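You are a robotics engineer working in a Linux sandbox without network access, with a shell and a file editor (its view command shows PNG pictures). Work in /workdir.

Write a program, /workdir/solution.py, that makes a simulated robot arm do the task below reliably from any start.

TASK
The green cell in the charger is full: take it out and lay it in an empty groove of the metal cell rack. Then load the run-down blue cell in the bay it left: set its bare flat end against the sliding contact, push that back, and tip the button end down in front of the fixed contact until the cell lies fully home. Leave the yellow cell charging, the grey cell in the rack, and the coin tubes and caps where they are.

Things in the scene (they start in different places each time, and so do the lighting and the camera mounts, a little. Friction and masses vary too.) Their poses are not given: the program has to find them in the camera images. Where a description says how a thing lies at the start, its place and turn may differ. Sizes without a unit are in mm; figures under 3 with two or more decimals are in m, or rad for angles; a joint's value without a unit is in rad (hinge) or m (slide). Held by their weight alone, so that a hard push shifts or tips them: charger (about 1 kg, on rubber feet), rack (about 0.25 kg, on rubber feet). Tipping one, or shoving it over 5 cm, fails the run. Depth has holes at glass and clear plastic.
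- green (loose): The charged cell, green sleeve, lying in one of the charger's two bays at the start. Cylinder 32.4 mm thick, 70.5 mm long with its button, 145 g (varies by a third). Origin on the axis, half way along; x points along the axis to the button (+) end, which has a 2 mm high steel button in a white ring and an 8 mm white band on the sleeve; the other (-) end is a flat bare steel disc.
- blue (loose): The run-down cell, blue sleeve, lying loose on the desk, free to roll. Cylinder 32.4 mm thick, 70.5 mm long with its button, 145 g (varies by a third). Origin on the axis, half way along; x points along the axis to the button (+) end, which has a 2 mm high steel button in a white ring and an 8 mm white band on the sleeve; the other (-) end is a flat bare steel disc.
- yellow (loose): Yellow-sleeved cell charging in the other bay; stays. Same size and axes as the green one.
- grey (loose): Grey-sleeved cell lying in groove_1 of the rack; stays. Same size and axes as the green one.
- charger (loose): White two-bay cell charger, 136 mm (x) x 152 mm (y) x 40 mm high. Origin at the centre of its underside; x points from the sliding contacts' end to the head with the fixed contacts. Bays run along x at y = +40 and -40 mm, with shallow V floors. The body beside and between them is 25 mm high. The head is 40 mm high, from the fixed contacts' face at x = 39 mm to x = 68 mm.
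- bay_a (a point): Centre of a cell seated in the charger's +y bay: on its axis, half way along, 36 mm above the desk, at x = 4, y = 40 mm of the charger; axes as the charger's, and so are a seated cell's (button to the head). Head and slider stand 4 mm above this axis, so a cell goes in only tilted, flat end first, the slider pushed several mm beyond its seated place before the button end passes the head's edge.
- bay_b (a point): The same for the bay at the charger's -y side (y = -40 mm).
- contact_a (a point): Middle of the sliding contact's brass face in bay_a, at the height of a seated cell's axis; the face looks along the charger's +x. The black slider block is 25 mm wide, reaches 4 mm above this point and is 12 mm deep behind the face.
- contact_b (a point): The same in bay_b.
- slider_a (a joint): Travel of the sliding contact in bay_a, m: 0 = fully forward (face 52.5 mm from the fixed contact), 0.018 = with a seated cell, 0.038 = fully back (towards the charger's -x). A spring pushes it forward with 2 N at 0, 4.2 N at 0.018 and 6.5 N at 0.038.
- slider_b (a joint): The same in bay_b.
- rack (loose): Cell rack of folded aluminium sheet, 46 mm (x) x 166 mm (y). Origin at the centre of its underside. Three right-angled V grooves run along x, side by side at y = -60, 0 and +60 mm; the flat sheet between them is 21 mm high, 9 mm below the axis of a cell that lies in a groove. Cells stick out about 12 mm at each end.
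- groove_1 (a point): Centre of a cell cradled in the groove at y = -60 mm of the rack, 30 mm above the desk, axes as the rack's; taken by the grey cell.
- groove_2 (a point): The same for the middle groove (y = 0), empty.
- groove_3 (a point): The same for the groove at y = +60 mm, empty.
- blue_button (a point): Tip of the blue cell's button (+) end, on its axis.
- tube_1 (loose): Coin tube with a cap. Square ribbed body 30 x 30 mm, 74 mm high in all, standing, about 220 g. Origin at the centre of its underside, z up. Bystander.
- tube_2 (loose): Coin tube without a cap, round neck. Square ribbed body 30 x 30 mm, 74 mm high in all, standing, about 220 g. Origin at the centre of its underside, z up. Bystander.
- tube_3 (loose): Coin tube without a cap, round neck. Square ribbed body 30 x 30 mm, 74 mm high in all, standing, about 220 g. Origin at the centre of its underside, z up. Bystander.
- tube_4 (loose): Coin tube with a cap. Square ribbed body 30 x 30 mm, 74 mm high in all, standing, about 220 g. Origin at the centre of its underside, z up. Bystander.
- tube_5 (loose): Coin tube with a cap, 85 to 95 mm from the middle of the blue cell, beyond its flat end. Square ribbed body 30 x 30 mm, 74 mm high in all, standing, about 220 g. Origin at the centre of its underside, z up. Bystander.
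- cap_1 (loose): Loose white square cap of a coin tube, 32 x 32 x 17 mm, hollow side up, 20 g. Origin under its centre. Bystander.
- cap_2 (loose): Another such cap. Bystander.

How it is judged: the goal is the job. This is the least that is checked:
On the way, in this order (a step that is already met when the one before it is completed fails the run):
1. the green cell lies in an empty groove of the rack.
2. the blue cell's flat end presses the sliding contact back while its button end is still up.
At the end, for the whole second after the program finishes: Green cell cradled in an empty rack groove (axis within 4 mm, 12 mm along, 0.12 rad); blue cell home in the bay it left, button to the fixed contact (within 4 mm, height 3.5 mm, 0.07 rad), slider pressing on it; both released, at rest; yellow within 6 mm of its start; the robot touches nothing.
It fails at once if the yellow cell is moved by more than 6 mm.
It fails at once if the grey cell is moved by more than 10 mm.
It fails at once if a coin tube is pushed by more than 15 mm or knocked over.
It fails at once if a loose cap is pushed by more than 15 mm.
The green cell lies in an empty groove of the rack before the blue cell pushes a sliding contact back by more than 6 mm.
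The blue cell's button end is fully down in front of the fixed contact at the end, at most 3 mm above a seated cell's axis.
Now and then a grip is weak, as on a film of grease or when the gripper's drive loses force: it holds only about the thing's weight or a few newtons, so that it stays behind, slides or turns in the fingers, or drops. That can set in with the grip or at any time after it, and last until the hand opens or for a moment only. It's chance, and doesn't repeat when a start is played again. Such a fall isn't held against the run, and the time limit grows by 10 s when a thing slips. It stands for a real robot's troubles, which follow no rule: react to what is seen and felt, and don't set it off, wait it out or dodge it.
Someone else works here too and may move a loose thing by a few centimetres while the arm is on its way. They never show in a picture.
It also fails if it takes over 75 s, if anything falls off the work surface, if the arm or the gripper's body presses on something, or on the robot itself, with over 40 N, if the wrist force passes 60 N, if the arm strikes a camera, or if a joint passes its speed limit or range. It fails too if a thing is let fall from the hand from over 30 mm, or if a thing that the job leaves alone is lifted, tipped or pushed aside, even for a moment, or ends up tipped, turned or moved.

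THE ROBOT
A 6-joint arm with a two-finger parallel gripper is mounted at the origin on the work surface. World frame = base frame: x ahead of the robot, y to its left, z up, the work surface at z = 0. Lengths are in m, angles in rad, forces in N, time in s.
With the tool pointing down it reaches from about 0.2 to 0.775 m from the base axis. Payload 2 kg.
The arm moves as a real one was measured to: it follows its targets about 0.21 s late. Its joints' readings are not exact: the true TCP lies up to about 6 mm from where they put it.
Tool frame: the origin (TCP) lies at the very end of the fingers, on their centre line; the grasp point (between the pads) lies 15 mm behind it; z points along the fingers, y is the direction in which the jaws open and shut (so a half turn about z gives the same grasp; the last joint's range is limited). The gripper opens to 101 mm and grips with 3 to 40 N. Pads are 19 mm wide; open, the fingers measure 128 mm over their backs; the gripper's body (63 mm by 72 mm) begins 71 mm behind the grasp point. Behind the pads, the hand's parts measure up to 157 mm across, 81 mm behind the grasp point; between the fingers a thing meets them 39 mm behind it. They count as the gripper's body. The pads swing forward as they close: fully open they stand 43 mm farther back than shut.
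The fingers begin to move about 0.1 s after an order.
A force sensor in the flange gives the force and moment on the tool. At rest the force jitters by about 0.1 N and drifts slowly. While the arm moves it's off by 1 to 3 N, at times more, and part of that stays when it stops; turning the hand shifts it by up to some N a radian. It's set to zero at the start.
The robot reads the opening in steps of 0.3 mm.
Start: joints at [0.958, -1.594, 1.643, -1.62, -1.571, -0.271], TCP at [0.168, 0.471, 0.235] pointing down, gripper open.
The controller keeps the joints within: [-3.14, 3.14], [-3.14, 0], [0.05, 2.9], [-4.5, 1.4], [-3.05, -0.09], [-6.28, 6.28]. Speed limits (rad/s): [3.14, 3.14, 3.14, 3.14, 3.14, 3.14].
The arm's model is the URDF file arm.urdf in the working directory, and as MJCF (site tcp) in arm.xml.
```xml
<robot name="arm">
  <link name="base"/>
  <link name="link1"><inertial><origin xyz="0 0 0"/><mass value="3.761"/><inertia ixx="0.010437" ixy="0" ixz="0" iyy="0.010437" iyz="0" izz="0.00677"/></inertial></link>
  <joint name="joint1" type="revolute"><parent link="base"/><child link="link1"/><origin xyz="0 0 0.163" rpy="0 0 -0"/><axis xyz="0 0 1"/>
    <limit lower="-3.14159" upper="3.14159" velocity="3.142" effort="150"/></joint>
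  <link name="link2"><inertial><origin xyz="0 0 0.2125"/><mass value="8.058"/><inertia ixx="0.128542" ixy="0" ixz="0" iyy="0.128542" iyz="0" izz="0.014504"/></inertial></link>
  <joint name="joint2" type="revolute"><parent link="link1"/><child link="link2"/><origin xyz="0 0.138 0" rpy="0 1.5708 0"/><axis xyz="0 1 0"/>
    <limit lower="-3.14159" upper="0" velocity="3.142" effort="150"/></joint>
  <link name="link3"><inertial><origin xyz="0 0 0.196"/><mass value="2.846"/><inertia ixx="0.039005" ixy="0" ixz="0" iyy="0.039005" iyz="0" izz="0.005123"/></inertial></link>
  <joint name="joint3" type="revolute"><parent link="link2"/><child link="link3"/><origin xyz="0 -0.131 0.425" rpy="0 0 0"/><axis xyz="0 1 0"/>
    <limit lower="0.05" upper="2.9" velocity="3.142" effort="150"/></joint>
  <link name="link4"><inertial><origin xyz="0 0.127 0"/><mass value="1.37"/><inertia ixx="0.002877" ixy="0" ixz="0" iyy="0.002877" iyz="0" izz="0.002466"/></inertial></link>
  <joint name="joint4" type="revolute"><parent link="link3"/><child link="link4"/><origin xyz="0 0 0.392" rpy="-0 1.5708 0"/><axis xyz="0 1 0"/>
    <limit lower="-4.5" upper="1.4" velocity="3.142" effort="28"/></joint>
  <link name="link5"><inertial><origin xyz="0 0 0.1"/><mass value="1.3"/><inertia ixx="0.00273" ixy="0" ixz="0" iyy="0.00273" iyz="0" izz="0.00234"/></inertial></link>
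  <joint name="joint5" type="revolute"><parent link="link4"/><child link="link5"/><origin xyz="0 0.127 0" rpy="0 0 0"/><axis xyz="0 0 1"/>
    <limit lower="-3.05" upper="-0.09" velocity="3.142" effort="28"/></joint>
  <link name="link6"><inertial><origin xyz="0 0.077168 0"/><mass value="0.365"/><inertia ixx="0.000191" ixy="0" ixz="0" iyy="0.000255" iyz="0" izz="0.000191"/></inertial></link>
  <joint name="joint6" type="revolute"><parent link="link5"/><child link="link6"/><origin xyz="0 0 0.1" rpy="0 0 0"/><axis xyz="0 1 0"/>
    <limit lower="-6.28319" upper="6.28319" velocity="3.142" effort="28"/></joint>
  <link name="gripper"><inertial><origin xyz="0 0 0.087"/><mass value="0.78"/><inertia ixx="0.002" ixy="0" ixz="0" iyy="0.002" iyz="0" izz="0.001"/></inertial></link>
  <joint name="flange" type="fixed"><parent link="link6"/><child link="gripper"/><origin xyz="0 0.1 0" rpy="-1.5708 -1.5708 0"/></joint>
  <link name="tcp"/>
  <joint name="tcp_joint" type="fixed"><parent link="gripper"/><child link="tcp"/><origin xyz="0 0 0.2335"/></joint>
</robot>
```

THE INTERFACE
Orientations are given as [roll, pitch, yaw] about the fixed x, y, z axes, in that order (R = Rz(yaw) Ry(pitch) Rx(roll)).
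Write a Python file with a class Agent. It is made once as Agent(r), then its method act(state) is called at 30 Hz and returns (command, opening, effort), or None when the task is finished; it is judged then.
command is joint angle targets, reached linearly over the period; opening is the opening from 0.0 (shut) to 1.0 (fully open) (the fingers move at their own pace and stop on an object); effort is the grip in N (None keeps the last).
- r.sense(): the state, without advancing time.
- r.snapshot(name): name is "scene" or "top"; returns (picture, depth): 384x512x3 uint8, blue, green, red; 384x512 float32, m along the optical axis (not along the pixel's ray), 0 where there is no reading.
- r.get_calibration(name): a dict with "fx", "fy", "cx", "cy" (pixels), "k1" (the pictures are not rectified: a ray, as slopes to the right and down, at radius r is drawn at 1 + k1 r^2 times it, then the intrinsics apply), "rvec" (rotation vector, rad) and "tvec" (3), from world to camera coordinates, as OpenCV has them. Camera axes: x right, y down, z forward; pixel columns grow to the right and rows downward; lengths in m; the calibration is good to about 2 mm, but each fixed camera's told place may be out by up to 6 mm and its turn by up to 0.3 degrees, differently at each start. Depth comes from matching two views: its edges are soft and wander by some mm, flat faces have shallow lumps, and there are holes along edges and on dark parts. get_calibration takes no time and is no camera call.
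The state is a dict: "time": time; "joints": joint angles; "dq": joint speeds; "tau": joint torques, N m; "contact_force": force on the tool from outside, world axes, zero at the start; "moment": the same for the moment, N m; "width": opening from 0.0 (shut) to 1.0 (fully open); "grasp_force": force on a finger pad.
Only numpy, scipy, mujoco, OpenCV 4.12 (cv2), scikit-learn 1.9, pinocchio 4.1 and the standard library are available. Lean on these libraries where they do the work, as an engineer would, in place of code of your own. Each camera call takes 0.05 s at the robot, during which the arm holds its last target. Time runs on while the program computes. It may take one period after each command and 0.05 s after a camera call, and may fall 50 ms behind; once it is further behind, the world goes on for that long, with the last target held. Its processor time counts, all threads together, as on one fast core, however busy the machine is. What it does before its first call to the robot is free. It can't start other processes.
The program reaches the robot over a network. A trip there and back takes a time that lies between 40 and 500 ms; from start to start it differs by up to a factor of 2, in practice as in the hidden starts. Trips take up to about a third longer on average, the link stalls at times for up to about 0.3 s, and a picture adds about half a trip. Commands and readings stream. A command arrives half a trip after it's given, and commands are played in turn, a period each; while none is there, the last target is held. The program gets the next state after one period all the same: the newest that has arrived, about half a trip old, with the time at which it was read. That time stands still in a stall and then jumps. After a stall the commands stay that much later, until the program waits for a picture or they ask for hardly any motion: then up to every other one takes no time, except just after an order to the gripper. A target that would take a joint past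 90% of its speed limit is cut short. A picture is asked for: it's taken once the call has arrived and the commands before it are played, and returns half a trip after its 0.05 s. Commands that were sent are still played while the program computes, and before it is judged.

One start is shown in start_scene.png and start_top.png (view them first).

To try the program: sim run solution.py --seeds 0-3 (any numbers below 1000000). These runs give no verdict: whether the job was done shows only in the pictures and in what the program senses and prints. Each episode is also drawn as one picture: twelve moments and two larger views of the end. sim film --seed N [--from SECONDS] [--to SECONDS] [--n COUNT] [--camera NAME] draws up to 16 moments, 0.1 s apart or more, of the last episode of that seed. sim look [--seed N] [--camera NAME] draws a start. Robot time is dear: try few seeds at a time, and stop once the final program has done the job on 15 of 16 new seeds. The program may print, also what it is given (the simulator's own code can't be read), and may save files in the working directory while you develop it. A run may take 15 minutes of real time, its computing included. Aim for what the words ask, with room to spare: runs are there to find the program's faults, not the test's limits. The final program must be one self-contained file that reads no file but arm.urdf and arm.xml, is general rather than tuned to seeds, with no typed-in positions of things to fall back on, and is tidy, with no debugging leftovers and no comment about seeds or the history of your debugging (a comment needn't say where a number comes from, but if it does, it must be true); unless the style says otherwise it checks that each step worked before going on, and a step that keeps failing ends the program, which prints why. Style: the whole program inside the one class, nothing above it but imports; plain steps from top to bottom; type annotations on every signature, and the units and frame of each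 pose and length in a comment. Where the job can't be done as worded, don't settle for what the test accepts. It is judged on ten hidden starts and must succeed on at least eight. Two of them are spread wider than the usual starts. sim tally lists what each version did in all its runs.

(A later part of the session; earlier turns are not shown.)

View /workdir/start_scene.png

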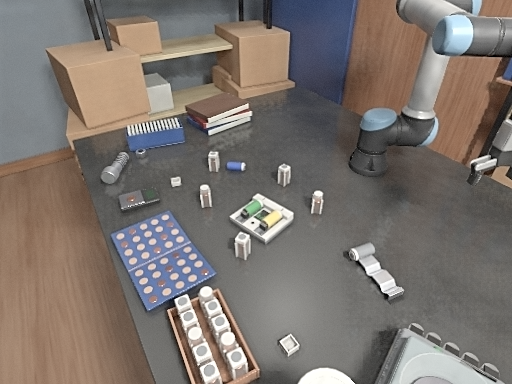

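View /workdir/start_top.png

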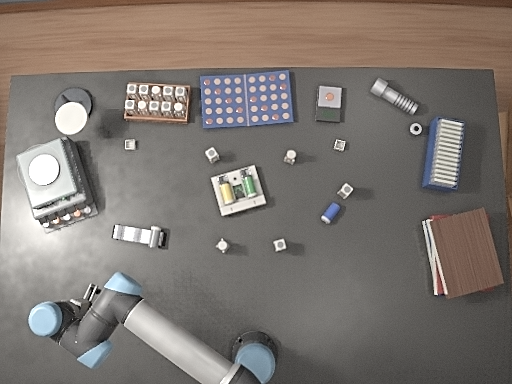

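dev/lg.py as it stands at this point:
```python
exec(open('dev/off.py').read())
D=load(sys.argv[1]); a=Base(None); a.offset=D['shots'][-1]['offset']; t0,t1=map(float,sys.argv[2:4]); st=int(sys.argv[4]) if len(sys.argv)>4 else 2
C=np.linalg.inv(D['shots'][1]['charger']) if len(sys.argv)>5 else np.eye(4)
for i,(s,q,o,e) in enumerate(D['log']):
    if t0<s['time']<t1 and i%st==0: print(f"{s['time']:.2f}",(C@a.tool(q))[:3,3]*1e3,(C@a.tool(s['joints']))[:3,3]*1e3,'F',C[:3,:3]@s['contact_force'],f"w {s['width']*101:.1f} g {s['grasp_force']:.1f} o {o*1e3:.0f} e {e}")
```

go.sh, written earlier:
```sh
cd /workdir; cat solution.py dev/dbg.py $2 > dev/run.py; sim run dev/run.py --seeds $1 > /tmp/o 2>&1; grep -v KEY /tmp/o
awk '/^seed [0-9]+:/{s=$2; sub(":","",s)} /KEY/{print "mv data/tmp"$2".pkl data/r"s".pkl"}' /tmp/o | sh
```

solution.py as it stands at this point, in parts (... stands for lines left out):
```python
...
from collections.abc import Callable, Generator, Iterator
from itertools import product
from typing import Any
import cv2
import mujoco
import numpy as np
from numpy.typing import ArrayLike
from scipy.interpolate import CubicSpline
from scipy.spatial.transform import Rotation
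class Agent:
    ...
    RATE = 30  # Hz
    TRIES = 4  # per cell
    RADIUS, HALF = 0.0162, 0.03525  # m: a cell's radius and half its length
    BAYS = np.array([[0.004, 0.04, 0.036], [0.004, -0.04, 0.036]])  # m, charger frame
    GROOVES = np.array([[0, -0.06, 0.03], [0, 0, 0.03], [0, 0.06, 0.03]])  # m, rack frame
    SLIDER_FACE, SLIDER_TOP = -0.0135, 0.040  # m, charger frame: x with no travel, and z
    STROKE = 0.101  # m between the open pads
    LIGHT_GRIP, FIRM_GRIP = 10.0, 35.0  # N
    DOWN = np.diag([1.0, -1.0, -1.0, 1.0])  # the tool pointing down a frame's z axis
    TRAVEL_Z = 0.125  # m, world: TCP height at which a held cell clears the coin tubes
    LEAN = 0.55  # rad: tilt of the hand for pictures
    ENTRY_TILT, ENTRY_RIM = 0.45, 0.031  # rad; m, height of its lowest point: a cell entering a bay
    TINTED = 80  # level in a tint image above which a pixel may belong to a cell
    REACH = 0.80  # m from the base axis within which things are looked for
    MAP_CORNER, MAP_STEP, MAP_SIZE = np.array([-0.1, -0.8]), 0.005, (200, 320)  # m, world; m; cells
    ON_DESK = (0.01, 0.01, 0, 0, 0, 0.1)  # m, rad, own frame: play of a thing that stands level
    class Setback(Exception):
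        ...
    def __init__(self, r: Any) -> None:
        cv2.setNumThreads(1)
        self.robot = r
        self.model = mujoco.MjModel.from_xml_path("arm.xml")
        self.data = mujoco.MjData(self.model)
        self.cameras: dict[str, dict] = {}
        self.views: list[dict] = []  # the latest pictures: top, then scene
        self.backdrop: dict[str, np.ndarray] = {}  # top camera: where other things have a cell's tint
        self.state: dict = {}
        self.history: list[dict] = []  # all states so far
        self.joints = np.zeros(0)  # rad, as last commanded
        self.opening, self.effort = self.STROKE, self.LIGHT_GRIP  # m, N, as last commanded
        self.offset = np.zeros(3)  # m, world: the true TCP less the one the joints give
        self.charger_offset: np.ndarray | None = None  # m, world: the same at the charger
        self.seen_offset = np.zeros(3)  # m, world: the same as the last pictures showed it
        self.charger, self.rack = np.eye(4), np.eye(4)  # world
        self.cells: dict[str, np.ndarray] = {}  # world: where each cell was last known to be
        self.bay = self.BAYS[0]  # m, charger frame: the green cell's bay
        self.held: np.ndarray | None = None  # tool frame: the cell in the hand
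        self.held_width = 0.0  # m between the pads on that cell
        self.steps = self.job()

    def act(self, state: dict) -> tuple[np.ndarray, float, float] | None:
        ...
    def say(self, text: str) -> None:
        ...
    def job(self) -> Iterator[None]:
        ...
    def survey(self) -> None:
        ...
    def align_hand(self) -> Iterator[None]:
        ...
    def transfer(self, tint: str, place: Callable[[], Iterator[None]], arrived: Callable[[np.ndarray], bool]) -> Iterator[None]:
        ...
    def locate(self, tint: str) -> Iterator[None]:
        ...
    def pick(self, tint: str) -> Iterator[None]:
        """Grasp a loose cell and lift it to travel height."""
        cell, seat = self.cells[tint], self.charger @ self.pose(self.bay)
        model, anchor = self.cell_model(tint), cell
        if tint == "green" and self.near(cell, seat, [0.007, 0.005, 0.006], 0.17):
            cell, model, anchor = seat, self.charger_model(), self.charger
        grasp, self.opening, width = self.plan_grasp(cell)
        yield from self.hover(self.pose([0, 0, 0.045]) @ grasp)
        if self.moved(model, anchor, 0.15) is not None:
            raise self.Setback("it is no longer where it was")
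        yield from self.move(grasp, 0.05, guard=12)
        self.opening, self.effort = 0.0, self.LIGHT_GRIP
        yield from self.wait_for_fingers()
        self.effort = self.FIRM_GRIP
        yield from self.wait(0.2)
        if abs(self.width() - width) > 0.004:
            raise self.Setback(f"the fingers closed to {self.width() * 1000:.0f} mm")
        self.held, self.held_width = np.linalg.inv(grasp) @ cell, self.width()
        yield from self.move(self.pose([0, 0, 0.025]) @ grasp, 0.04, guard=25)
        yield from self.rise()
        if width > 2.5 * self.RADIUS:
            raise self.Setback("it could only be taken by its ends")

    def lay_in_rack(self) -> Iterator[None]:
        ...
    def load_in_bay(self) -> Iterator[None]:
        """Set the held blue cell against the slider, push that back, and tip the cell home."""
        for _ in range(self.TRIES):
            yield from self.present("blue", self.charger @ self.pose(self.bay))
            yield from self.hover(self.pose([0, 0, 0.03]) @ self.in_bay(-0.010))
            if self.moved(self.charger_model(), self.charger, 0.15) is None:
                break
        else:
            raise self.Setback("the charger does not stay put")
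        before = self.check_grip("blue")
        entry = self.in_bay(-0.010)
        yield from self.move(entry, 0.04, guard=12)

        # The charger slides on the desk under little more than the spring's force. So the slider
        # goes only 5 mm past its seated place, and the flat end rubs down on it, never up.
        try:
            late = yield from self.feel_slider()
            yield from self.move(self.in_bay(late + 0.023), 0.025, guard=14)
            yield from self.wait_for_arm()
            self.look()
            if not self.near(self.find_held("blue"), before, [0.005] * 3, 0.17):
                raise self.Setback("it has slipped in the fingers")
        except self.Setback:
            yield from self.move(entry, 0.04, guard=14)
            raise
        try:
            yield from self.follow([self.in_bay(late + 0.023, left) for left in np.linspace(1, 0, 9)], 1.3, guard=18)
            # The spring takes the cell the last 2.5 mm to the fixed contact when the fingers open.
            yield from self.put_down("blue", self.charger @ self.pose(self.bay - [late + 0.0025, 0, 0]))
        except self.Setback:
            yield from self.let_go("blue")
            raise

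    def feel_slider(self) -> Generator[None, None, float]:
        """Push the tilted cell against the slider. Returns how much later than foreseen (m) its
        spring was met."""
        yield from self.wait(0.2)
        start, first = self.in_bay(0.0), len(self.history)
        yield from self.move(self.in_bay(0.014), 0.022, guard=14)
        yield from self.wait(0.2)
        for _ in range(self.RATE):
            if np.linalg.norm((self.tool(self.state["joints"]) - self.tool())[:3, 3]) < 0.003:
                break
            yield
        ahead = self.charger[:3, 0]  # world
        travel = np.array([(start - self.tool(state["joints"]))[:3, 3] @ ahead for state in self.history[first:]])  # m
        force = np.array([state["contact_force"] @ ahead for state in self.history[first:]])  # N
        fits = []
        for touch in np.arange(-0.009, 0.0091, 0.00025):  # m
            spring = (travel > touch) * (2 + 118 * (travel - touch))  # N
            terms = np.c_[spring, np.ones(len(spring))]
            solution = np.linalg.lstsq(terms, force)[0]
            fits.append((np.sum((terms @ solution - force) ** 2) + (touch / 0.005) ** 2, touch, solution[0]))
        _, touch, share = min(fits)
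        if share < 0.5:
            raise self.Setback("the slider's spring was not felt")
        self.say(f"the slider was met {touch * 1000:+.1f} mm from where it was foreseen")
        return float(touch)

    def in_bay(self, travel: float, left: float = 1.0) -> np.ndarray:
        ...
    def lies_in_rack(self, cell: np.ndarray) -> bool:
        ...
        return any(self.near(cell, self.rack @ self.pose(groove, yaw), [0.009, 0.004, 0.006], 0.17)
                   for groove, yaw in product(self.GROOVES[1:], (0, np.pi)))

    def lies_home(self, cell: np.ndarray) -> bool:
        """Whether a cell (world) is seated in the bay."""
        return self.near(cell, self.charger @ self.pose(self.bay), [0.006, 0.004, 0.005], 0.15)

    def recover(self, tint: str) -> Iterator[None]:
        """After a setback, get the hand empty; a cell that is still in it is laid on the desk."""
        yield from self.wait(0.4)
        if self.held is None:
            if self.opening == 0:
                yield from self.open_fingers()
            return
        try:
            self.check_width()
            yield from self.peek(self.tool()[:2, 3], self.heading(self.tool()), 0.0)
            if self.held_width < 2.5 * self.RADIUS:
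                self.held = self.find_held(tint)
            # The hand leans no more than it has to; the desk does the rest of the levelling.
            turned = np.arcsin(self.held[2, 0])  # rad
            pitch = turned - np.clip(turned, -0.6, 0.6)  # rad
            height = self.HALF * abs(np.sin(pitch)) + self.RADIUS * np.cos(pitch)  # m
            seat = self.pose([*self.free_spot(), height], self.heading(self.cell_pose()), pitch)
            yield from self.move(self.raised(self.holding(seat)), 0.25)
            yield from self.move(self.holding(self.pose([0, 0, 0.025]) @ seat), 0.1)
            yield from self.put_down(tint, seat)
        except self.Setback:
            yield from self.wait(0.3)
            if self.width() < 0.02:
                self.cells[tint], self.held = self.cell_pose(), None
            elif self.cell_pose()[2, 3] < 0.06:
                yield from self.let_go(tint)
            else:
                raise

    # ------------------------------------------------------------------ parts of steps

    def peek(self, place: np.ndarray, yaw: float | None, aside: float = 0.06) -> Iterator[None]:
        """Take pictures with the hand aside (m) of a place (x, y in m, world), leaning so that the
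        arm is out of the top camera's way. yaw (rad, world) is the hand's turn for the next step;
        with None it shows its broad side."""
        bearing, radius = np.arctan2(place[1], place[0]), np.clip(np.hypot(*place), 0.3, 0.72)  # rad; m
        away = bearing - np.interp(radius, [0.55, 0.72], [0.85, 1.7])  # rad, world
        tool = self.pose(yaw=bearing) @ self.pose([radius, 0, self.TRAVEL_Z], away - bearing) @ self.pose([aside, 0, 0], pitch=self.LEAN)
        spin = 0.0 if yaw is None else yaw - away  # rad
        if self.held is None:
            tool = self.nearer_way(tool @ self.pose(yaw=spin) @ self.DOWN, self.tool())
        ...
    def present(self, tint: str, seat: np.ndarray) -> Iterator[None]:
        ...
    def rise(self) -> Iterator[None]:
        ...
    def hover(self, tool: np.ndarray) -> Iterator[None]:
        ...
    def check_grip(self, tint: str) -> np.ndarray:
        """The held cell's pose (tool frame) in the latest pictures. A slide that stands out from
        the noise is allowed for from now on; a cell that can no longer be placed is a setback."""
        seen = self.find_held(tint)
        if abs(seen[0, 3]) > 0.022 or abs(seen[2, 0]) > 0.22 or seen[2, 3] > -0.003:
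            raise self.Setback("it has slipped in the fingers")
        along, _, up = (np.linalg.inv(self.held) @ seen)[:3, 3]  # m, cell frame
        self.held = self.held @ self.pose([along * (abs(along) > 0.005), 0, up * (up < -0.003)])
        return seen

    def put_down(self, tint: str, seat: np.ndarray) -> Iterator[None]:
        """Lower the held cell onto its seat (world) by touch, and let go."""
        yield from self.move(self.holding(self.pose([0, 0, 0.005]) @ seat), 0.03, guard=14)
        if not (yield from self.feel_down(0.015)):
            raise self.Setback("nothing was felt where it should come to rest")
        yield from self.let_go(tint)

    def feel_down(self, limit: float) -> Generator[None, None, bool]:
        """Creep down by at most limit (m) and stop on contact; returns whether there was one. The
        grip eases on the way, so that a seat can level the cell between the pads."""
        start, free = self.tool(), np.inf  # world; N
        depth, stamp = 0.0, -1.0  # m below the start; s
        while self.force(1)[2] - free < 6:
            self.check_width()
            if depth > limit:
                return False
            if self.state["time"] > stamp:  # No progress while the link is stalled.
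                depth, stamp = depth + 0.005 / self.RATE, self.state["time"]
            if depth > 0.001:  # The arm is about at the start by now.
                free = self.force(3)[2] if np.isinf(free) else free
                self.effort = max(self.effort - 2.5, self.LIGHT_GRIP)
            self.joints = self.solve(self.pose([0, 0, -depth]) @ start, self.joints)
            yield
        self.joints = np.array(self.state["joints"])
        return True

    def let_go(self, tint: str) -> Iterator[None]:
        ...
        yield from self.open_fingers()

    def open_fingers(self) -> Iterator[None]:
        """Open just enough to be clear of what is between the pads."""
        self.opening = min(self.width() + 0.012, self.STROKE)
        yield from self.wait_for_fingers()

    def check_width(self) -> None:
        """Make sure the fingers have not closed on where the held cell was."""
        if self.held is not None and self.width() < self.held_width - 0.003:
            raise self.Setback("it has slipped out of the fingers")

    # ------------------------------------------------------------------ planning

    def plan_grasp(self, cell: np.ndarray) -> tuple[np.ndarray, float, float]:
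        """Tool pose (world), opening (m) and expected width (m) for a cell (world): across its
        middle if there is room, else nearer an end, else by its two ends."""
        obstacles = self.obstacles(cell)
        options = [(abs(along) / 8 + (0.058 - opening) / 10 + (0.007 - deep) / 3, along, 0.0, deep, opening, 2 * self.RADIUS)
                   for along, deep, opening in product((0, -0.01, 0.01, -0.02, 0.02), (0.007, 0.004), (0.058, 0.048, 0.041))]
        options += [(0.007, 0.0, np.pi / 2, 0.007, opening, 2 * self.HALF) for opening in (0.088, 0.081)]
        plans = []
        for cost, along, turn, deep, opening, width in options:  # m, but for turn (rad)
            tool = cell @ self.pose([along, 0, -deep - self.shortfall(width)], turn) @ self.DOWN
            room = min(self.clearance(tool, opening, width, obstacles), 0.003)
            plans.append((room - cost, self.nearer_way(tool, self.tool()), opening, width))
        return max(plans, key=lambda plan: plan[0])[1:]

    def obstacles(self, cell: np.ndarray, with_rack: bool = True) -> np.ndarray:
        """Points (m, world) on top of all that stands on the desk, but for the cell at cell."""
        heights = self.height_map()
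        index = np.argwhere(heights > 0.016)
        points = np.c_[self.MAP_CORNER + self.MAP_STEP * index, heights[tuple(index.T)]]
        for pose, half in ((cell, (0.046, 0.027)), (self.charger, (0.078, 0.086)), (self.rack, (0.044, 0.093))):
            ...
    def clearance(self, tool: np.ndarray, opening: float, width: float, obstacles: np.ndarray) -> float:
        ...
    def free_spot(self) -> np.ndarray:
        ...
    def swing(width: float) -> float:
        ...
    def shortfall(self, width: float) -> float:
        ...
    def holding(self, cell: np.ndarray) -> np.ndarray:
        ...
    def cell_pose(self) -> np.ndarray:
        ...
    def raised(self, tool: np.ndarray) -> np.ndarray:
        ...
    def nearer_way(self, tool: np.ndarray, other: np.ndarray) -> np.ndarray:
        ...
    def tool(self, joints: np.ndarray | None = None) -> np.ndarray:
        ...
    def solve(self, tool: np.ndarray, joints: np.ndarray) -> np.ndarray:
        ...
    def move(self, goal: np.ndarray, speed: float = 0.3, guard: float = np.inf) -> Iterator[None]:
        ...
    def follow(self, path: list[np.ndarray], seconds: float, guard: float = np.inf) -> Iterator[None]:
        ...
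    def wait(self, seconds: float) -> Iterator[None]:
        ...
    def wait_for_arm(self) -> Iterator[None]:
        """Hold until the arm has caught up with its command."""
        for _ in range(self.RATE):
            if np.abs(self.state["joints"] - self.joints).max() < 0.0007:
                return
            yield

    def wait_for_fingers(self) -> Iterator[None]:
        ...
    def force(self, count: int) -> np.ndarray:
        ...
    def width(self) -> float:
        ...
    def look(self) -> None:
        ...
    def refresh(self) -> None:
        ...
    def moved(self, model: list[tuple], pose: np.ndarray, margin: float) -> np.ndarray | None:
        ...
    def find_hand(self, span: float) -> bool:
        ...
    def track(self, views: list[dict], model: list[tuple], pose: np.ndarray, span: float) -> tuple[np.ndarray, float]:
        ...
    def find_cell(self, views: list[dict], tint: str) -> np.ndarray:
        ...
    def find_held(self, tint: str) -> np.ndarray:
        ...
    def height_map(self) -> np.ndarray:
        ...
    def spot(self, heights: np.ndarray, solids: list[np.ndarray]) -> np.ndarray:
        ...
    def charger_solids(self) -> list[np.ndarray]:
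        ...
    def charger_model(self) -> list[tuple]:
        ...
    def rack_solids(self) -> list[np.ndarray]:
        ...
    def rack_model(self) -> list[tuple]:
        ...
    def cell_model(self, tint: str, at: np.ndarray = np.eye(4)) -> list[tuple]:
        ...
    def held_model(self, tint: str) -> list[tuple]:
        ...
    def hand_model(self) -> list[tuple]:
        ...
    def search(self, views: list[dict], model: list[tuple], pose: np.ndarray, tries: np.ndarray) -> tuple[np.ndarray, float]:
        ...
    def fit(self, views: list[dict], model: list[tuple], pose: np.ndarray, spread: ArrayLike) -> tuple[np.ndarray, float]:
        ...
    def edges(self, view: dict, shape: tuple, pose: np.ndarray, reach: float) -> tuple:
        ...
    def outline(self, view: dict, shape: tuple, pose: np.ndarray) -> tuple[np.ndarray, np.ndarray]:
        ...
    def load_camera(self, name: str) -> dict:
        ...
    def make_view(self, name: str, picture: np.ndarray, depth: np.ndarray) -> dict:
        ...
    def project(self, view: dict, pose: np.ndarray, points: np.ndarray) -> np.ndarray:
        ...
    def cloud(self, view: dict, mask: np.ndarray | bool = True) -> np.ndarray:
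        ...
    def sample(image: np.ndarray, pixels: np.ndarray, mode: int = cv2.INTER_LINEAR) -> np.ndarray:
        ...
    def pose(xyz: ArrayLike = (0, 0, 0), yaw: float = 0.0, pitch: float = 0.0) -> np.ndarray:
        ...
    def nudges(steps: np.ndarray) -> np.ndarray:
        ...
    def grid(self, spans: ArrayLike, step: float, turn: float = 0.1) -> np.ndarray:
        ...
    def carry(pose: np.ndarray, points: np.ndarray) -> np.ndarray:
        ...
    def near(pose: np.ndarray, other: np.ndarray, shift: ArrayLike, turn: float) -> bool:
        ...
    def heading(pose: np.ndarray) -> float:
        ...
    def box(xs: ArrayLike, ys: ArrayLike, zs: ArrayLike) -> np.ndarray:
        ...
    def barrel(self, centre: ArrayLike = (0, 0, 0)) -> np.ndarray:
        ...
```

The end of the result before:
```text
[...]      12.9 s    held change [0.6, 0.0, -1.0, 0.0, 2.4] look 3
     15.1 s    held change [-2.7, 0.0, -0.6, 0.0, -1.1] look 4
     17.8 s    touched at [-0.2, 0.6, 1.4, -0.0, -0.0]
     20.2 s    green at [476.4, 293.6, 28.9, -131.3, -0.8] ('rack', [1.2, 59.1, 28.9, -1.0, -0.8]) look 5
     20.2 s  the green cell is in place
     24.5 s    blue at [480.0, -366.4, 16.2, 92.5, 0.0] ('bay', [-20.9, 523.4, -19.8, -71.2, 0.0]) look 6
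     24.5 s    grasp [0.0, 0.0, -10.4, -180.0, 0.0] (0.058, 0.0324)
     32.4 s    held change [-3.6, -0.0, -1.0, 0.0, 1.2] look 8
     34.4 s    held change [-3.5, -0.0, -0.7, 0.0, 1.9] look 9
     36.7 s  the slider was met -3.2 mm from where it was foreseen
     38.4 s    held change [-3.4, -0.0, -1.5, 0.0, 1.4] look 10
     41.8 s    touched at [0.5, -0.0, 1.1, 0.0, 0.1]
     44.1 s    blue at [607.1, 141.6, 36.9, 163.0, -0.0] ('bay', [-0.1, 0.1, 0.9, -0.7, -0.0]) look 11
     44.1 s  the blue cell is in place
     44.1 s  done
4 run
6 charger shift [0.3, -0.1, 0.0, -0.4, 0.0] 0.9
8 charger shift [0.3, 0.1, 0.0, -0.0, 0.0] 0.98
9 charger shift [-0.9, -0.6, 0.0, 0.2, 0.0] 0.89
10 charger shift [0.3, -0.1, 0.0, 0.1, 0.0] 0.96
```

```bash
cd /workdir; sed -i 's/self.move(self.in_bay(0.014), 0.022/self.move(self.in_bay(0.016), 0.022/; s/np.arange(-0.009, 0.0091/np.arange(-0.009, 0.0121/; s/along \* (abs(along) > 0.005)/along * (abs(along) > 0.003)/' solution.py
cat > dev/inj.py <<'E'
Dbg=Agent
class Agent(Dbg):
    t0=None; armed=True
    def arm(self,key,dt):
        if self.armed and MODE[0]==key: self.armed=False; self.t0=self.state['time']+MODE[1]
    def present(self,t,seat):
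        self.arm('carry'+t,0); yield from super().present(t,seat); self.arm('hover'+t,0)
    def feel_slider(self):
        self.arm('push',0); x=yield from super().feel_slider(); self.arm('tip',0); return x
    def rise(self):
        if self.held is not None: self.arm('lift',0)
        yield from super().rise()
    def act(self,s):
        o=super().act(s)
        if o is not None and self.t0 is not None and s['time']>self.t0:
            if MODE[2]=='drop':
                if s['time']<self.t0+MODE[3]: o=(o[0],.335,o[2])
            elif self.opening>0: self.t0=None
            else: o=(o[0],o[1],3.)
        return o
E
run(){ (cat dev/inj.py; echo "MODE=$2") > dev/m.py; echo "== $2"; sh dev/go.sh $1 dev/m.py | grep -v "printed\|^1 run"; }
run 11 "('carrygreen',1.0,'drop',.3)"; run 12 "('tip',1.9,'drop',.3)"
```

```text
== ('carrygreen',1.0,'drop',.3)
seed 11: ran (54.57 s, 1.16 s of it while the program computed)
  peaks (forces smoothed over 0.04 s; joint_speed as a share of its limit): {'wrist_N': 16.94, 'joint_speed': 0.67}
      0.3 s    blue at [618.6, 317.8, 16.2, -106.3, 0.0] ('bay', [71.6, -356.2, -19.8, 95.4, 0.0]) look 0
      7.0 s  the hand is [-9.5 -0.9 -3.3] mm from where its joints put it
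      7.4 s    grasp [0.0, 0.0, -10.4, -0.0, 0.0] (0.058, 0.0324)
     13.6 s    held change [-32.4, 0.0, -0.7, 0.0, 69.7] look 3
     13.6 s  green cell: it has slipped in the fingers
     15.8 s    green at [417.4, -428.5, 16.2, 100.1, 0.0] ('rack', [-69.2, -7.7, 16.2, -13.7, 0.0]) look 4
     16.4 s    green at [416.5, -429.0, 16.2, 101.0, 0.0] ('rack', [-69.3, -6.6, 16.2, -12.8, 0.0]) look 5
     16.4 s    grasp [-0.0, 0.0, -10.4, 0.0, 0.0] (0.058, 0.0324)
     23.5 s    held change [-3.8, -0.0, -2.4, 0.0, 1.0] look 7
     25.6 s    held change [-0.2, 0.0, 0.0, 0.0, 0.7] look 8
     28.4 s    touched at [-0.1, -0.2, 0.6, 0.0, -0.0]
     30.8 s    green at [326.0, -389.5, 31.3, 114.2, 1.1] ('rack', [3.4, 60.2, 31.3, 0.4, 1.1]) look 9
     30.8 s  the green cell is in place
     33.8 s    blue at [619.1, 318.3, 16.2, -105.8, 0.0] ('bay', [71.4, -356.8, -19.8, 95.9, 0.0]) look 10
     33.8 s    grasp [0.0, -0.0, -10.4, -180.0, 0.0] (0.058, 0.0324)
     41.4 s    held change [-1.7, -0.0, -0.7, 0.0, 1.4] look 12
     43.2 s    held change [-1.3, -0.0, 0.1, 0.0, 2.0] look 13
     45.5 s  the slider was met -0.2 mm from where it was foreseen
     47.3 s    held change [-0.4, -0.0, 0.9, 0.0, 2.3] look 14
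     50.8 s    touched at [0.4, -0.2, 0.8, 0.0, 0.1]
     53.1 s    blue at [553.2, -38.8, 38.0, 157.2, 1.2] ('bay', [0.8, -0.6, 2.0, -1.2, 1.2]) look 15
     53.1 s  the blue cell is in place
     53.1 s  done
seed 11 drawn, picture: /workdir/pics/film_30_11.png
== ('tip',1.9,'drop',.3)
seed 12: stopped at 39.48 s: the force at the wrist passed 60 N (39.48 s, 0.9 s of it while the program computed)
  peaks (forces smoothed over 0.04 s; joint_speed as a share of its limit): {'wrist_N': 60.55, 'joint_speed': 0.75}
      0.2 s    blue at [469.3, 459.5, 16.2, 38.0, 0.0] ('bay', [217.0, -314.4, -19.8, -127.0, 0.0]) look 0
      6.4 s  the hand is [-2.4  3.  -3.5] mm from where its joints put it
      6.8 s    grasp [0.0, 0.0, -10.4, 0.0, 0.0] (0.058, 0.0324)
     13.7 s    held change [-2.9, 0.0, -2.0, 0.0, -0.4] look 3
     16.0 s    held change [-3.4, 0.0, -0.6, 0.0, 0.7] look 4
     18.9 s    touched at [0.1, 0.5, 0.5, 0.0, 0.0]
     21.2 s    green at [439.4, -297.8, 30.9, -89.2, -0.5] ('rack', [-1.1, 60.5, 30.9, -3.2, -0.5]) look 5
     21.2 s  the green cell is in place
     24.2 s    blue at [470.1, 459.8, 16.2, 37.4, 0.0] ('bay', [216.3, -314.9, -19.8, -127.6, 0.0]) look 6
     24.2 s    grasp [0.0, -0.0, -10.4, -180.0, 0.0] (0.058, 0.0324)
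     32.5 s    held change [1.3, 0.0, 0.3, 0.0, 1.8] look 8
     34.3 s    held change [1.7, 0.0, -0.3, 0.0, 2.6] look 9
     36.7 s  the slider was met +2.8 mm from where it was foreseen
     38.3 s    held change [1.1, 0.0, 0.1, 0.0, 1.8] look 10
seed 12 drawn, picture: /workdir/pics/film_31_12.png
```

```bash
cd /workdir; python dev/lg.py r12 38.3 40 1 c; python dev/lg.py r6 26.9 28.2 1;
```

```text
38.34 [ -5.7 -40.   51.5] [ -5.  -40.1  51.5] F [ 5.  -2.4  1.6] w 30.7 g 31.9 o 0 e 35.0
38.34 [ -5.6 -40.   51.5] [ -5.  -40.1  51.5] F [ 5.  -2.4  1.6] w 30.7 g 31.9 o 0 e 35.0
38.45 [ -5.6 -40.   51.4] [ -5.  -40.1  51.5] F [ 5.3 -2.7  1.4] w 30.7 g 31.9 o 0 e 35.0
38.49 [ -5.6 -40.   51.2] [ -5.  -40.1  51.5] F [ 5.3 -2.6  1.7] w 30.7 g 31.9 o 0 e 35.0
38.52 [ -5.5 -40.   51. ] [ -5.  -40.1  51.5] F [ 4.9 -2.3  1.6] w 30.7 g 31.9 o 0 e 35.0
38.52 [ -5.4 -40.   50.8] [ -5.  -40.1  51.5] F [ 4.9 -2.3  1.6] w 30.7 g 31.9 o 0 e 35.0
38.52 [ -5.3 -40.   50.4] [ -5.  -40.1  51.5] F [ 4.9 -2.3  1.6] w 30.7 g 31.9 o 0 e 35.0
38.62 [ -5.2 -40.   50.1] [ -5.  -40.1  51.5] F [ 5.3 -2.9  1.9] w 30.7 g 31.9 o 0 e 35.0
38.65 [ -5.  -40.   49.6] [ -5.  -40.1  51.4] F [ 5.3 -2.8  2. ] w 30.7 g 31.9 o 0 e 35.0
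38.69 [ -4.9 -40.   49.1] [ -5.  -40.1  51.4] F [ 5.4 -2.1  1.9] w 30.7 g 31.9 o 0 e 35.0
38.73 [ -4.7 -40.   48.5] [ -5.  -40.1  51.3] F [ 5.3 -2.9  1.7] w 30.7 g 31.9 o 0 e 35.0
38.76 [ -4.6 -40.   47.8] [ -4.9 -40.1  51.2] F [ 5.5 -2.6  2.1] w 30.7 g 31.9 o 0 e 35.0
38.78 [ -4.4 -40.   47.1] [ -4.9 -40.1  51.2] F [ 5.2 -2.4  2.1] w 30.7 g 31.9 o 0 e 35.0
38.83 [ -4.2 -40.   46.4] [ -4.9 -40.1  51. ] F [ 5.1 -2.7  2.4] w 30.7 g 31.9 o 0 e 35.0
38.86 [ -4.1 -40.   45.6] [ -4.9 -40.1  50.8] F [ 5.5 -2.1  2.8] w 30.7 g 32.0 o 0 e 35.0
38.89 [ -3.9 -40.   44.7] [ -5.  -40.1  50.5] F [ 0.  -2.3  0.9] w 33.2 g 0.0 o 0 e 35.0
38.92 [ -3.8 -40.   43.8] [ -5.3 -40.   50.2] F [ 0.9 -1.9  1.2] w 33.9 g 0.0 o 0 e 35.0
38.95 [ -3.7 -40.   42.9] [ -5.4 -40.   50. ] F [ 0.8 -1.6  1.4] w 33.9 g 0.0 o 0 e 35.0
38.98 [ -3.6 -40.   42. ] [ -5.3 -40.   49.5] F [-0.2 -2.3  1.2] w 33.9 g 0.0 o 0 e 35.0
39.02 [ -3.6 -40.   41.1] [ -5.3 -40.   49.1] F [-0.5 -1.8  1. ] w 33.9 g 0.0 o 0 e 35.0
39.06 [ -3.5 -40.   40.2] [ -5.1 -40.   48.4] F [-0.2 -1.9  0.5] w 33.9 g 0.0 o 0 e 35.0
39.09 [ -3.5 -40.   39.3] [ -5.  -40.   47.8] F [-0.2 -2.2  0.5] w 33.9 g 0.0 o 0 e 35.0
39.12 [ -3.5 -40.   38.5] [ -4.9 -40.   47.1] F [-0.  -2.3  0.6] w 33.9 g 0.0 o 0 e 35.0
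39.16 [ -3.5 -40.   37.7] [ -4.8 -40.   46.4] F [-0.  -2.1  0.8] w 30.7 g 0.0 o 0 e 35.0
39.19 [ -3.5 -40.   37.7] [ -4.8 -40.   45.7] F [ 0.2 -2.1  1.7] w 26.5 g 0.0 o 0 e 35.0
39.23 [ -3.5 -40.   37.7] [ -4.8 -39.9  44.9] F [-1.7  1.4 13.5] w 23.0 g 14.4 o 0 e 35.0
39.26 [ -3.5 -40.   37.7] [ -5.1 -39.8  44.8] F [ 0.1  0.8 23.3] w 21.1 g 28.0 o 0 e 35.0
39.29 [ -3.5 -40.   37.7] [ -5.2 -39.9  44.5] F [ 0.1  1.  30.5] w 21.1 g 30.6 o 33 e 35.0
39.33 [ -3.5 -40.   37.7] [ -5.4 -39.9  44.3] F [ 1.8  2.1 39.8] w 21.1 g 33.5 o 33 e 35.0
39.36 [ -3.5 -40.   37.7] [ -5.6 -40.   44. ] F [ 3.8  2.6 47.7] w 21.1 g 36.3 o 33 e 35.0
39.38 [ -3.5 -40.   37.7] [ -5.8 -40.   43.9] F [ 5.3  3.4 53. ] w 21.1 g 38.3 o 33 e 35.0
39.42 [ -3.5 -40.   37.7] [ -5.9 -40.1  43.7] F [ 7.1  3.4 60.1] w 21.1 g 40.7 o 33 e 35.0
26.93 [ 452.  -364.6    5.8] [ 452.1 -364.7    6.2] F [-4.2  2.   6.2] w 32.0 g 10.1 o 0 e 10.0
26.97 [ 452.  -364.6    5.8] [ 452.1 -364.7    6.2] F [-4.   2.   6.3] w 32.0 g 10.2 o 0 e 10.0
27.00 [ 452.  -364.6    5.8] [ 452.1 -364.7    6.2] F [-4.2  2.1  6.2] w 32.0 g 10.2 o 0 e 10.0
27.02 [ 452.  -364.6    5.8] [ 452.2 -364.7    6.2] F [-4.4  2.2  6.6] w 32.0 g 10.2 o 0 e 10.0
27.07 [ 452.  -364.6    5.8] [ 452.2 -364.7    6.2] F [-3.2  0.5  1.7] w 32.0 g 9.8 o 0 e 35.0
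27.09 [ 452.  -364.6    5.8] [ 452.1 -364.7    6.1] F [-2.9  0.3  1.5] w 32.0 g 9.8 o 0 e 35.0
27.12 [ 452.  -364.6    5.8] [ 452.1 -364.7    6. ] F [-2.8  0.2  1.4] w 32.0 g 9.8 o 0 e 35.0
27.16 [ 452.  -364.6    5.8] [ 452.1 -364.7    5.9] F [-3.   0.3  1.4] w 32.0 g 9.8 o 0 e 35.0
27.19 [ 452.  -364.6    5.8] [ 452.1 -364.7    5.9] F [-3.   0.7  1.8] w 32.0 g 9.8 o 0 e 35.0
27.23 [ 452.  -364.6    5.8] [ 452.1 -364.6    5.9] F [-3.   0.3  1.6] w 32.0 g 9.5 o 0 e 35.0
27.26 [ 452.  -364.6    5.8] [ 452.1 -364.7    5.9] F [-3.1  0.3  1.8] w 32.0 g 9.2 o 0 e 35.0
27.30 [ 452.  -364.6    6. ] [ 452.1 -364.7    5.8] F [-3.2  0.4  1.8] w 32.0 g 9.0 o 0 e 35.0
27.33 [ 452.  -364.6    6.6] [ 452.1 -364.7    5.9] F [-2.6  0.3  1.7] w 32.0 g 9.0 o 0 e 35.0
27.37 [ 452.  -364.6    7.7] [ 452.1 -364.6    5.9] F [-2.9  0.5  1.9] w 32.0 g 9.0 o 0 e 35.0
27.38 [ 452.  -364.6    9.1] [ 452.1 -364.7    5.9] F [-3.1  0.2  1.8] w 32.0 g 9.0 o 0 e 35.0
27.43 [ 452.  -364.6   11. ] [ 452.1 -364.7    5.9] F [-3.   0.3  1.4] w 32.0 g 9.0 o 0 e 35.0
27.47 [ 452.  -364.6   13.2] [ 452.1 -364.7    5.9] F [-2.9  0.1  1.6] w 32.0 g 9.0 o 0 e 35.0
27.49 [ 452.  -364.6   15.7] [ 452.1 -364.6    5.9] F [-2.7 -0.   0.9] w 32.0 g 8.9 o 0 e 35.0
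27.52 [ 452.  -364.6   18.3] [ 452.1 -364.6    5.9] F [-3.2  0.2  0.2] w 32.0 g 8.9 o 0 e 35.0
27.56 [ 452.  -364.6   20.8] [ 452.  -364.5    6. ] F [-3.2  0.6  0.1] w 32.0 g 8.8 o 0 e 35.0
27.60 [ 452.  -364.6   23.3] [ 452.  -364.5    6.4] F [-2.7  0.8 -0.2] w 32.0 g 8.7 o 0 e 35.0
27.63 [ 452.  -364.6   25.5] [ 452.  -364.5    7. ] F [-2.6  0.4 -0.4] w 32.0 g 8.6 o 0 e 35.0
27.67 [ 452.  -364.6   27.4] [ 451.9 -364.5    7.9] F [-2.7  0.3 -0.7] w 32.0 g 8.4 o 0 e 35.0
27.69 [ 452.  -364.6   28.9] [ 451.9 -364.4    8.7] F [-3.3  0.4 -1.5] w 32.0 g 8.3 o 0 e 35.0
27.73 [ 452.  -364.6   29.9] [ 452.  -364.5   10.2] F [-3.9  0.6 -1.2] w 32.0 g 8.0 o 0 e 35.0
27.77 [ 452.  -364.6   30.5] [ 452.  -364.5   12.3] F [-3.   0.1 -0.1] w 31.6 g 8.2 o 0 e 35.0
27.78 [ 452.  -364.6   30.7] [ 452.  -364.5   13.2] F [-3.6 -0.3  0.5] w 31.6 g 8.1 o 0 e 35.0
27.82 [ 452.  -364.6   30.8] [ 452.  -364.6   15.8] F [-3.8  0.6  2.2] w 31.0 g 7.7 o 0 e 35.0
27.87 [ 452.  -364.6   30.9] [ 452.2 -364.8   18.6] F [-3.3  0.   4.1] w 29.1 g 7.6 o 0 e 35.0
27.90 [ 452.  -364.6   30.9] [ 452.3 -364.9   20.9] F [-3.6 -0.1  7.2] w 27.2 g 7.7 o 0 e 35.0
27.93 [ 452.  -364.6   30.9] [ 452.4 -365.    23. ] F [-3.  -0.4  8.6] w 24.9 g 8.0 o 0 e 35.0
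27.96 [ 452.  -364.6   30.9] [ 452.5 -365.1   24.4] F [-3.6 -0.2 10.6] w 22.7 g 8.3 o 0 e 35.0
27.98 [ 452.  -364.6   30.9] [ 452.6 -365.3   25.8] F [-3.7 -0.6 13.1] w 20.5 g 8.8 o 0 e 35.0
28.03 [ 452.  -364.6   30.9] [ 452.7 -365.5   28.1] F [-3.1  0.1 15.5] w 15.7 g 9.8 o 0 e 35.0
28.06 [ 452.  -364.6   30.9] [ 452.8 -365.6   29. ] F [-3.5  0.3 17.7] w 13.1 g 10.1 o 0 e 35.0
28.10 [ 452.  -364.6   30.9] [ 452.9 -365.7   30.2] F [-3.3  1.  20. ] w 8.9 g 10.6 o 0 e 35.0
28.12 [ 452.  -364.6   30.9] [ 453.  -365.8   30.8] F [-3.9  0.2 21.1] w 6.1 g 11.0 o 0 e 35.0
28.17 [ 452.  -364.6   30.9] [ 453.1 -365.9   31.6] F [-2.8  0.  17.6] w 0.6 g 8.3 o 0 e 35.0
28.19 [ 452.  -364.6   30.9] [ 453.  -365.8   31.7] F [-2.9 -0.3 14.8] w 0.3 g 7.3 o 0 e 35.0
```

```bash
cd /workdir; python - <<'E'
s=open('solution.py').read()
def swap(start,end,new):
    global s
    a=s.index(start); b=s.index(end,a); s=s[:a]+new+s[b:]
def rep(a,b):
    global s
    assert a in s,a
    s=s.replace(a,b)
swap("    def check_width","    # ------------------------------------------------------------------ planning",'''    def check_width(self) -> None:
        """Make sure the held cell is still between the pads. If not, the hand must not come down
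        on it: it stops descending, and opens if the cell lies within the fingers' reach."""
        if self.held is None or self.width() > self.held_width - 0.0035:
            return
        above = self.pose([0, 0, 0.008]) @ self.tool(self.state["joints"])
        if self.tool()[2, 3] < min(above[2, 3], self.TRAVEL_Z - 0.01):
            self.joints = self.solve(above, self.state["joints"])
        if self.cell_pose()[2, 3] < self.rest + 0.028:
            self.opening = self.held_width + 0.012
        raise self.Setback("it has slipped out of the fingers")

    def check_force(self) -> None:
        """Make sure the pads press as firmly as they were told to."""
        if max(state["grasp_force"] for state in self.history[-3:]) < 0.6 * self.FIRM_GRIP:
            raise self.Setback("the grip is weak")

    def carrying(self) -> bool:
        """Whether the hand has a cell in it."""
        return self.held is not None and self.opening == 0 and self.width() > 0.015

''')
rep('''        yield from self.wait(0.2)
        if abs(self.width() - width) > 0.004:
            raise self.Setback(f"the fingers closed to {self.width() * 1000:.0f} mm")
        self.held, self.held_width = np.linalg.inv(grasp) @ cell, self.width()
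''','''        yield from self.wait_for_fingers()
        if abs(self.width() - width) > 0.003:
            raise self.Setback(f"the fingers closed to {self.width() * 1000:.0f} mm")
        self.check_force()
        self.held, self.held_width, self.rest = np.linalg.inv(grasp) @ cell, width, cell[2, 3]
''')
rep("        self.held_width = 0.0  # m between the pads on that cell\n","        self.held_width = 0.0  # m between the pads on that cell\n        self.rest = 0.0  # m, world: height at which its middle would lie if it fell\n")
rep('''        entry = self.in_bay(-0.010)
''','''        self.check_force()
        entry, self.rest = self.in_bay(-0.010), self.bay[2]
''')
rep('''            yield from self.move(entry, 0.04, guard=14)
            raise''','''            if self.carrying():
                yield from self.move(entry, 0.04, guard=14)
            raise''')
rep('''            yield from self.let_go("blue")
            raise''','''            if self.carrying():
                yield from self.let_go("blue")
            raise''')
rep('''        yield from self.move(self.holding(self.pose([0, 0, 0.005]) @ seat), 0.03''','''        self.rest = seat[2, 3]
        yield from self.move(self.holding(self.pose([0, 0, 0.005]) @ seat), 0.03''')
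swap("    def recover","    # ------------------------------------------------------------------ parts",'''    def recover(self, tint: str) -> Iterator[None]:
        """After a setback, get the hand empty; a cell that is still in it is laid on the desk."""
        for _ in range(self.TRIES):
            yield from self.wait(0.4)
            if not self.carrying():
                break
            self.held_width = min(self.held_width, self.width() + 0.0015)
            try:
                yield from self.lay_on_desk(tint)
                return
            except self.Setback as why:
                self.say(f"{tint} cell: {why}")
                if self.cell_pose()[2, 3] < self.rest + 0.015:
                    break
        else:
            raise self.Setback(f"the {tint} cell cannot be put down")
        if self.held is not None:
            self.cells[tint], self.held = self.cell_pose(), None
        if self.opening == 0 and self.width() > 0.002:
            yield from self.open_fingers()

    def lay_on_desk(self, tint: str) -> Iterator[None]:
        """Put the held cell down on the nearest free part of the desk."""
        yield from self.peek(self.tool()[:2, 3], self.heading(self.tool()), 0.0)
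        if self.held_width < 2.5 * self.RADIUS:
            self.held = self.find_held(tint)
        # The hand leans by 0.5 rad at most; the desk does the rest of the levelling.
        turned = np.arcsin(self.held[2, 0])  # rad
        pitch = turned - np.clip(turned, -0.5, 0.5)  # rad
        height = self.HALF * abs(np.sin(pitch)) + self.RADIUS * np.cos(pitch)  # m
        seat = self.pose([*self.free_spot(), height], self.heading(self.tool() @ self.pose(yaw=self.heading(self.held))), pitch)
        yield from self.move(self.raised(self.holding(seat)), 0.25)
        yield from self.move(self.holding(self.pose([0, 0, 0.03]) @ seat), 0.1)
        yield from self.put_down(tint, seat)

''')
rep('''        seen = self.find_held(tint)
        if abs''','''        self.check_width()
        seen = self.find_held(tint)
        if abs''')
rep('''        for _ in range(self.RATE):
            if np.abs(self.state["joints"] - self.joints).max() < 0.0007:
                return
            yield
''','''        for _ in range(self.RATE):
            if np.abs(self.state["joints"] - self.joints).max() < 0.0007:
                return
            yield
            self.check_width()
''')
open('solution.py','w').write(s)
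E
cat > dev/inj.sh <<'E'
cd /workdir; (cat dev/inj.py; echo "MODE=$2") > dev/m.py; echo "== $2"; sh dev/go.sh $1 dev/m.py | grep -v "printed\|^1 run"
E
sh dev/inj.sh 12 "('tip',1.9,'drop',.3)" | tail -n +15; sh dev/inj.sh 13 "('hoverblue',1.5,'drop',.3)"; sh dev/inj.sh 14 "('push',0.3,'weak',.3)"
```

```text
     35.0 s    held change [1.8, 0.0, -0.6, 0.0, 3.0] look 9
     37.3 s  the slider was met +2.0 mm from where it was foreseen
     39.0 s    held change [0.8, 0.0, -0.6, 0.0, 1.5] look 10
     39.8 s  blue cell: it has slipped out of the fingers
     42.1 s    blue at [578.1, 104.2, 50.7, 166.0, 27.8] ('bay', [20.0, 0.6, 14.7, 1.0, 27.8]) look 11
     42.6 s    blue at [577.8, 104.5, 50.5, 165.0, 28.9] ('bay', [20.4, 0.5, 14.5, 0.0, 28.9]) look 12
     42.6 s    grasp [0.0, 0.0, -10.4, -180.0, 0.0] (0.058, 0.0324)
     48.8 s    held change [-3.0, 0.0, -0.4, 0.0, -2.4] look 14
     50.8 s    held change [0.6, -0.0, -1.3, 0.0, -0.2] look 15
     53.1 s  the slider was met -0.2 mm from where it was foreseen
     54.8 s    held change [0.2, 0.0, -1.7, -0.0, -0.7] look 16
     58.2 s    touched at [0.1, 0.1, 2.0, 0.0, -0.0]
     60.5 s    blue at [597.1, 100.1, 37.1, 165.8, -2.5] ('bay', [0.5, -0.3, 1.1, 0.8, -2.5]) look 17
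     60.5 s  the blue cell is in place
     60.5 s  done
seed 12 drawn, picture: /workdir/pics/film_32_12.png
== ('hoverblue',1.5,'drop',.3)
seed 13: ran (47.38 s, 0.97 s of it while the program computed)
  peaks (forces smoothed over 0.04 s; joint_speed as a share of its limit): {'wrist_N': 16.03, 'joint_speed': 0.68}
      0.3 s    blue at [439.3, 385.2, 16.2, -25.0, 0.0] ('bay', [199.5, -462.1, -19.8, 166.1, 0.0]) look 0
      6.9 s  the hand is [ 9.6  4.3 -3.2] mm from where its joints put it
      7.3 s    grasp [0.0, -0.0, -10.4, 0.0, 0.0] (0.058, 0.0324)
     13.5 s    held change [-2.5, 0.0, -2.1, 0.0, -0.4] look 3
     15.8 s    held change [-1.5, 0.0, -0.5, 0.0, -0.1] look 4
     18.8 s    touched at [-0.3, 0.5, 0.1, -0.0, -0.0]
     21.4 s    green at [411.6, -390.0, 32.5, 115.1, 0.4] ('rack', [2.6, 60.0, 32.5, 2.5, 0.4]) look 5
     21.4 s  the green cell is in place
     24.8 s    blue at [441.0, 385.4, 16.2, -20.8, 0.0] ('bay', [197.9, -462.6, -19.8, 170.4, 0.0]) look 6
     24.8 s    grasp [0.0, 0.0, -10.4, -180.0, 0.0] (0.058, 0.0324)
     33.2 s    held change [-2.0, 0.0, -4.3, 0.0, 0.5] look 8
     35.1 s    held change [-0.7, 0.0, 3.6, 0.0, -0.1] look 9
     37.5 s  the slider was met -0.7 mm from where it was foreseen
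     39.2 s    held change [-0.1, 0.0, 3.1, 0.0, 1.8] look 10
     43.5 s    touched at [0.4, 0.1, -2.5, -0.0, 0.1]
     46.0 s    blue at [546.2, -104.6, 38.8, 168.0, -2.5] ('bay', [-0.1, -2.1, 2.8, -0.9, -2.5]) look 11
     46.0 s  the blue cell is in place
     46.0 s  done
seed 13 drawn, picture: /workdir/pics/film_33_13.png
== ('push',0.3,'weak',.3)
seed 14: stopped at 75.00 s: out of time (75.0 s, 1.81 s of it while the program computed)
  peaks (forces smoothed over 0.04 s; joint_speed as a share of its limit): {'wrist_N': 17.08, 'joint_speed': 0.69}
      0.3 s    blue at [423.0, 322.2, 16.2, -107.6, 0.0] ('bay', [13.3, -179.9, -19.8, 55.7, 0.0]) look 0
      6.0 s  the hand is [-3.7  3.7 -3.2] mm from where its joints put it
      6.4 s    grasp [0.0, -0.0, -10.4, -0.0, 0.0] (0.058, 0.0324)
     13.2 s    held change [-3.6, 0.0, -4.6, 0.0, 0.1] look 3
     15.4 s    held change [1.2, 0.0, 1.8, 0.0, -0.1] look 4
     19.2 s    touched at [-0.2, 0.8, -2.5, -0.0, -0.0]
     21.8 s    green at [364.8, -291.0, 31.9, 166.5, 6.7] ('rack', [5.1, 0.1, 31.9, -2.6, 6.7]) look 5
     22.4 s    green at [365.0, -291.6, 30.9, 168.2, 5.9] ('rack', [4.8, 0.7, 30.9, -0.9, 5.9]) look 6
     22.4 s  the green cell is in place
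     25.1 s    blue at [423.0, 323.0, 16.2, -108.8, 0.0] ('bay', [13.0, -180.5, -19.8, 54.5, 0.0]) look 7
     25.1 s    grasp [0.0, 0.0, -10.4, 0.0, 0.0] (0.058, 0.0324)
     32.5 s    held change [-3.5, -0.0, -0.8, 0.0, 0.2] look 9
     34.3 s    held change [-10.6, -0.0, 0.1, 0.0, -21.6] look 10
     34.3 s  blue cell: it has slipped in the fingers
     36.6 s    held change [-1.3, 0.0, -0.8, 0.0, -1.7] look 11
     40.9 s    touched at [-0.1, -0.0, -0.6, 0.0, -0.0]
     43.4 s    blue at [441.3, 248.7, 16.2, -171.4, 0.0] ('bay', [16.8, -104.2, -19.8, -8.1, 0.0]) look 12
     43.4 s    grasp [0.0, -0.0, -10.4, -0.0, 0.0] (0.058, 0.0324)
     50.5 s    held change [-2.4, 0.0, -0.4, 0.0, 2.2] look 14
     52.3 s    held change [-14.5, 0.0, -0.2, 0.0, -24.8] look 15
     52.3 s  blue cell: it has slipped in the fingers
     54.6 s    held change [-3.2, 0.0, -0.8, 0.0, -0.6] look 16
     58.7 s    touched at [0.0, -0.0, -0.4, -0.0, 0.0]
     61.2 s    blue at [443.8, 248.7, 16.2, -169.9, 0.0] ('bay', [14.4, -103.4, -19.8, -6.6, 0.0]) look 17
     61.2 s    grasp [-0.0, 0.0, -10.4, -0.0, 0.0] (0.058, 0.0324)
     68.4 s    held change [-1.5, 0.0, -0.6, -0.0, 0.6] look 19
     70.2 s    held change [-11.9, 0.0, 2.0, -0.0, -23.6] look 20
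     70.2 s  blue cell: it has slipped in the fingers
     72.4 s    held change [-2.4, 0.0, -0.6, -0.0, -1.7] look 21
seed 14 drawn, picture: /workdir/pics/film_34_14.png
```

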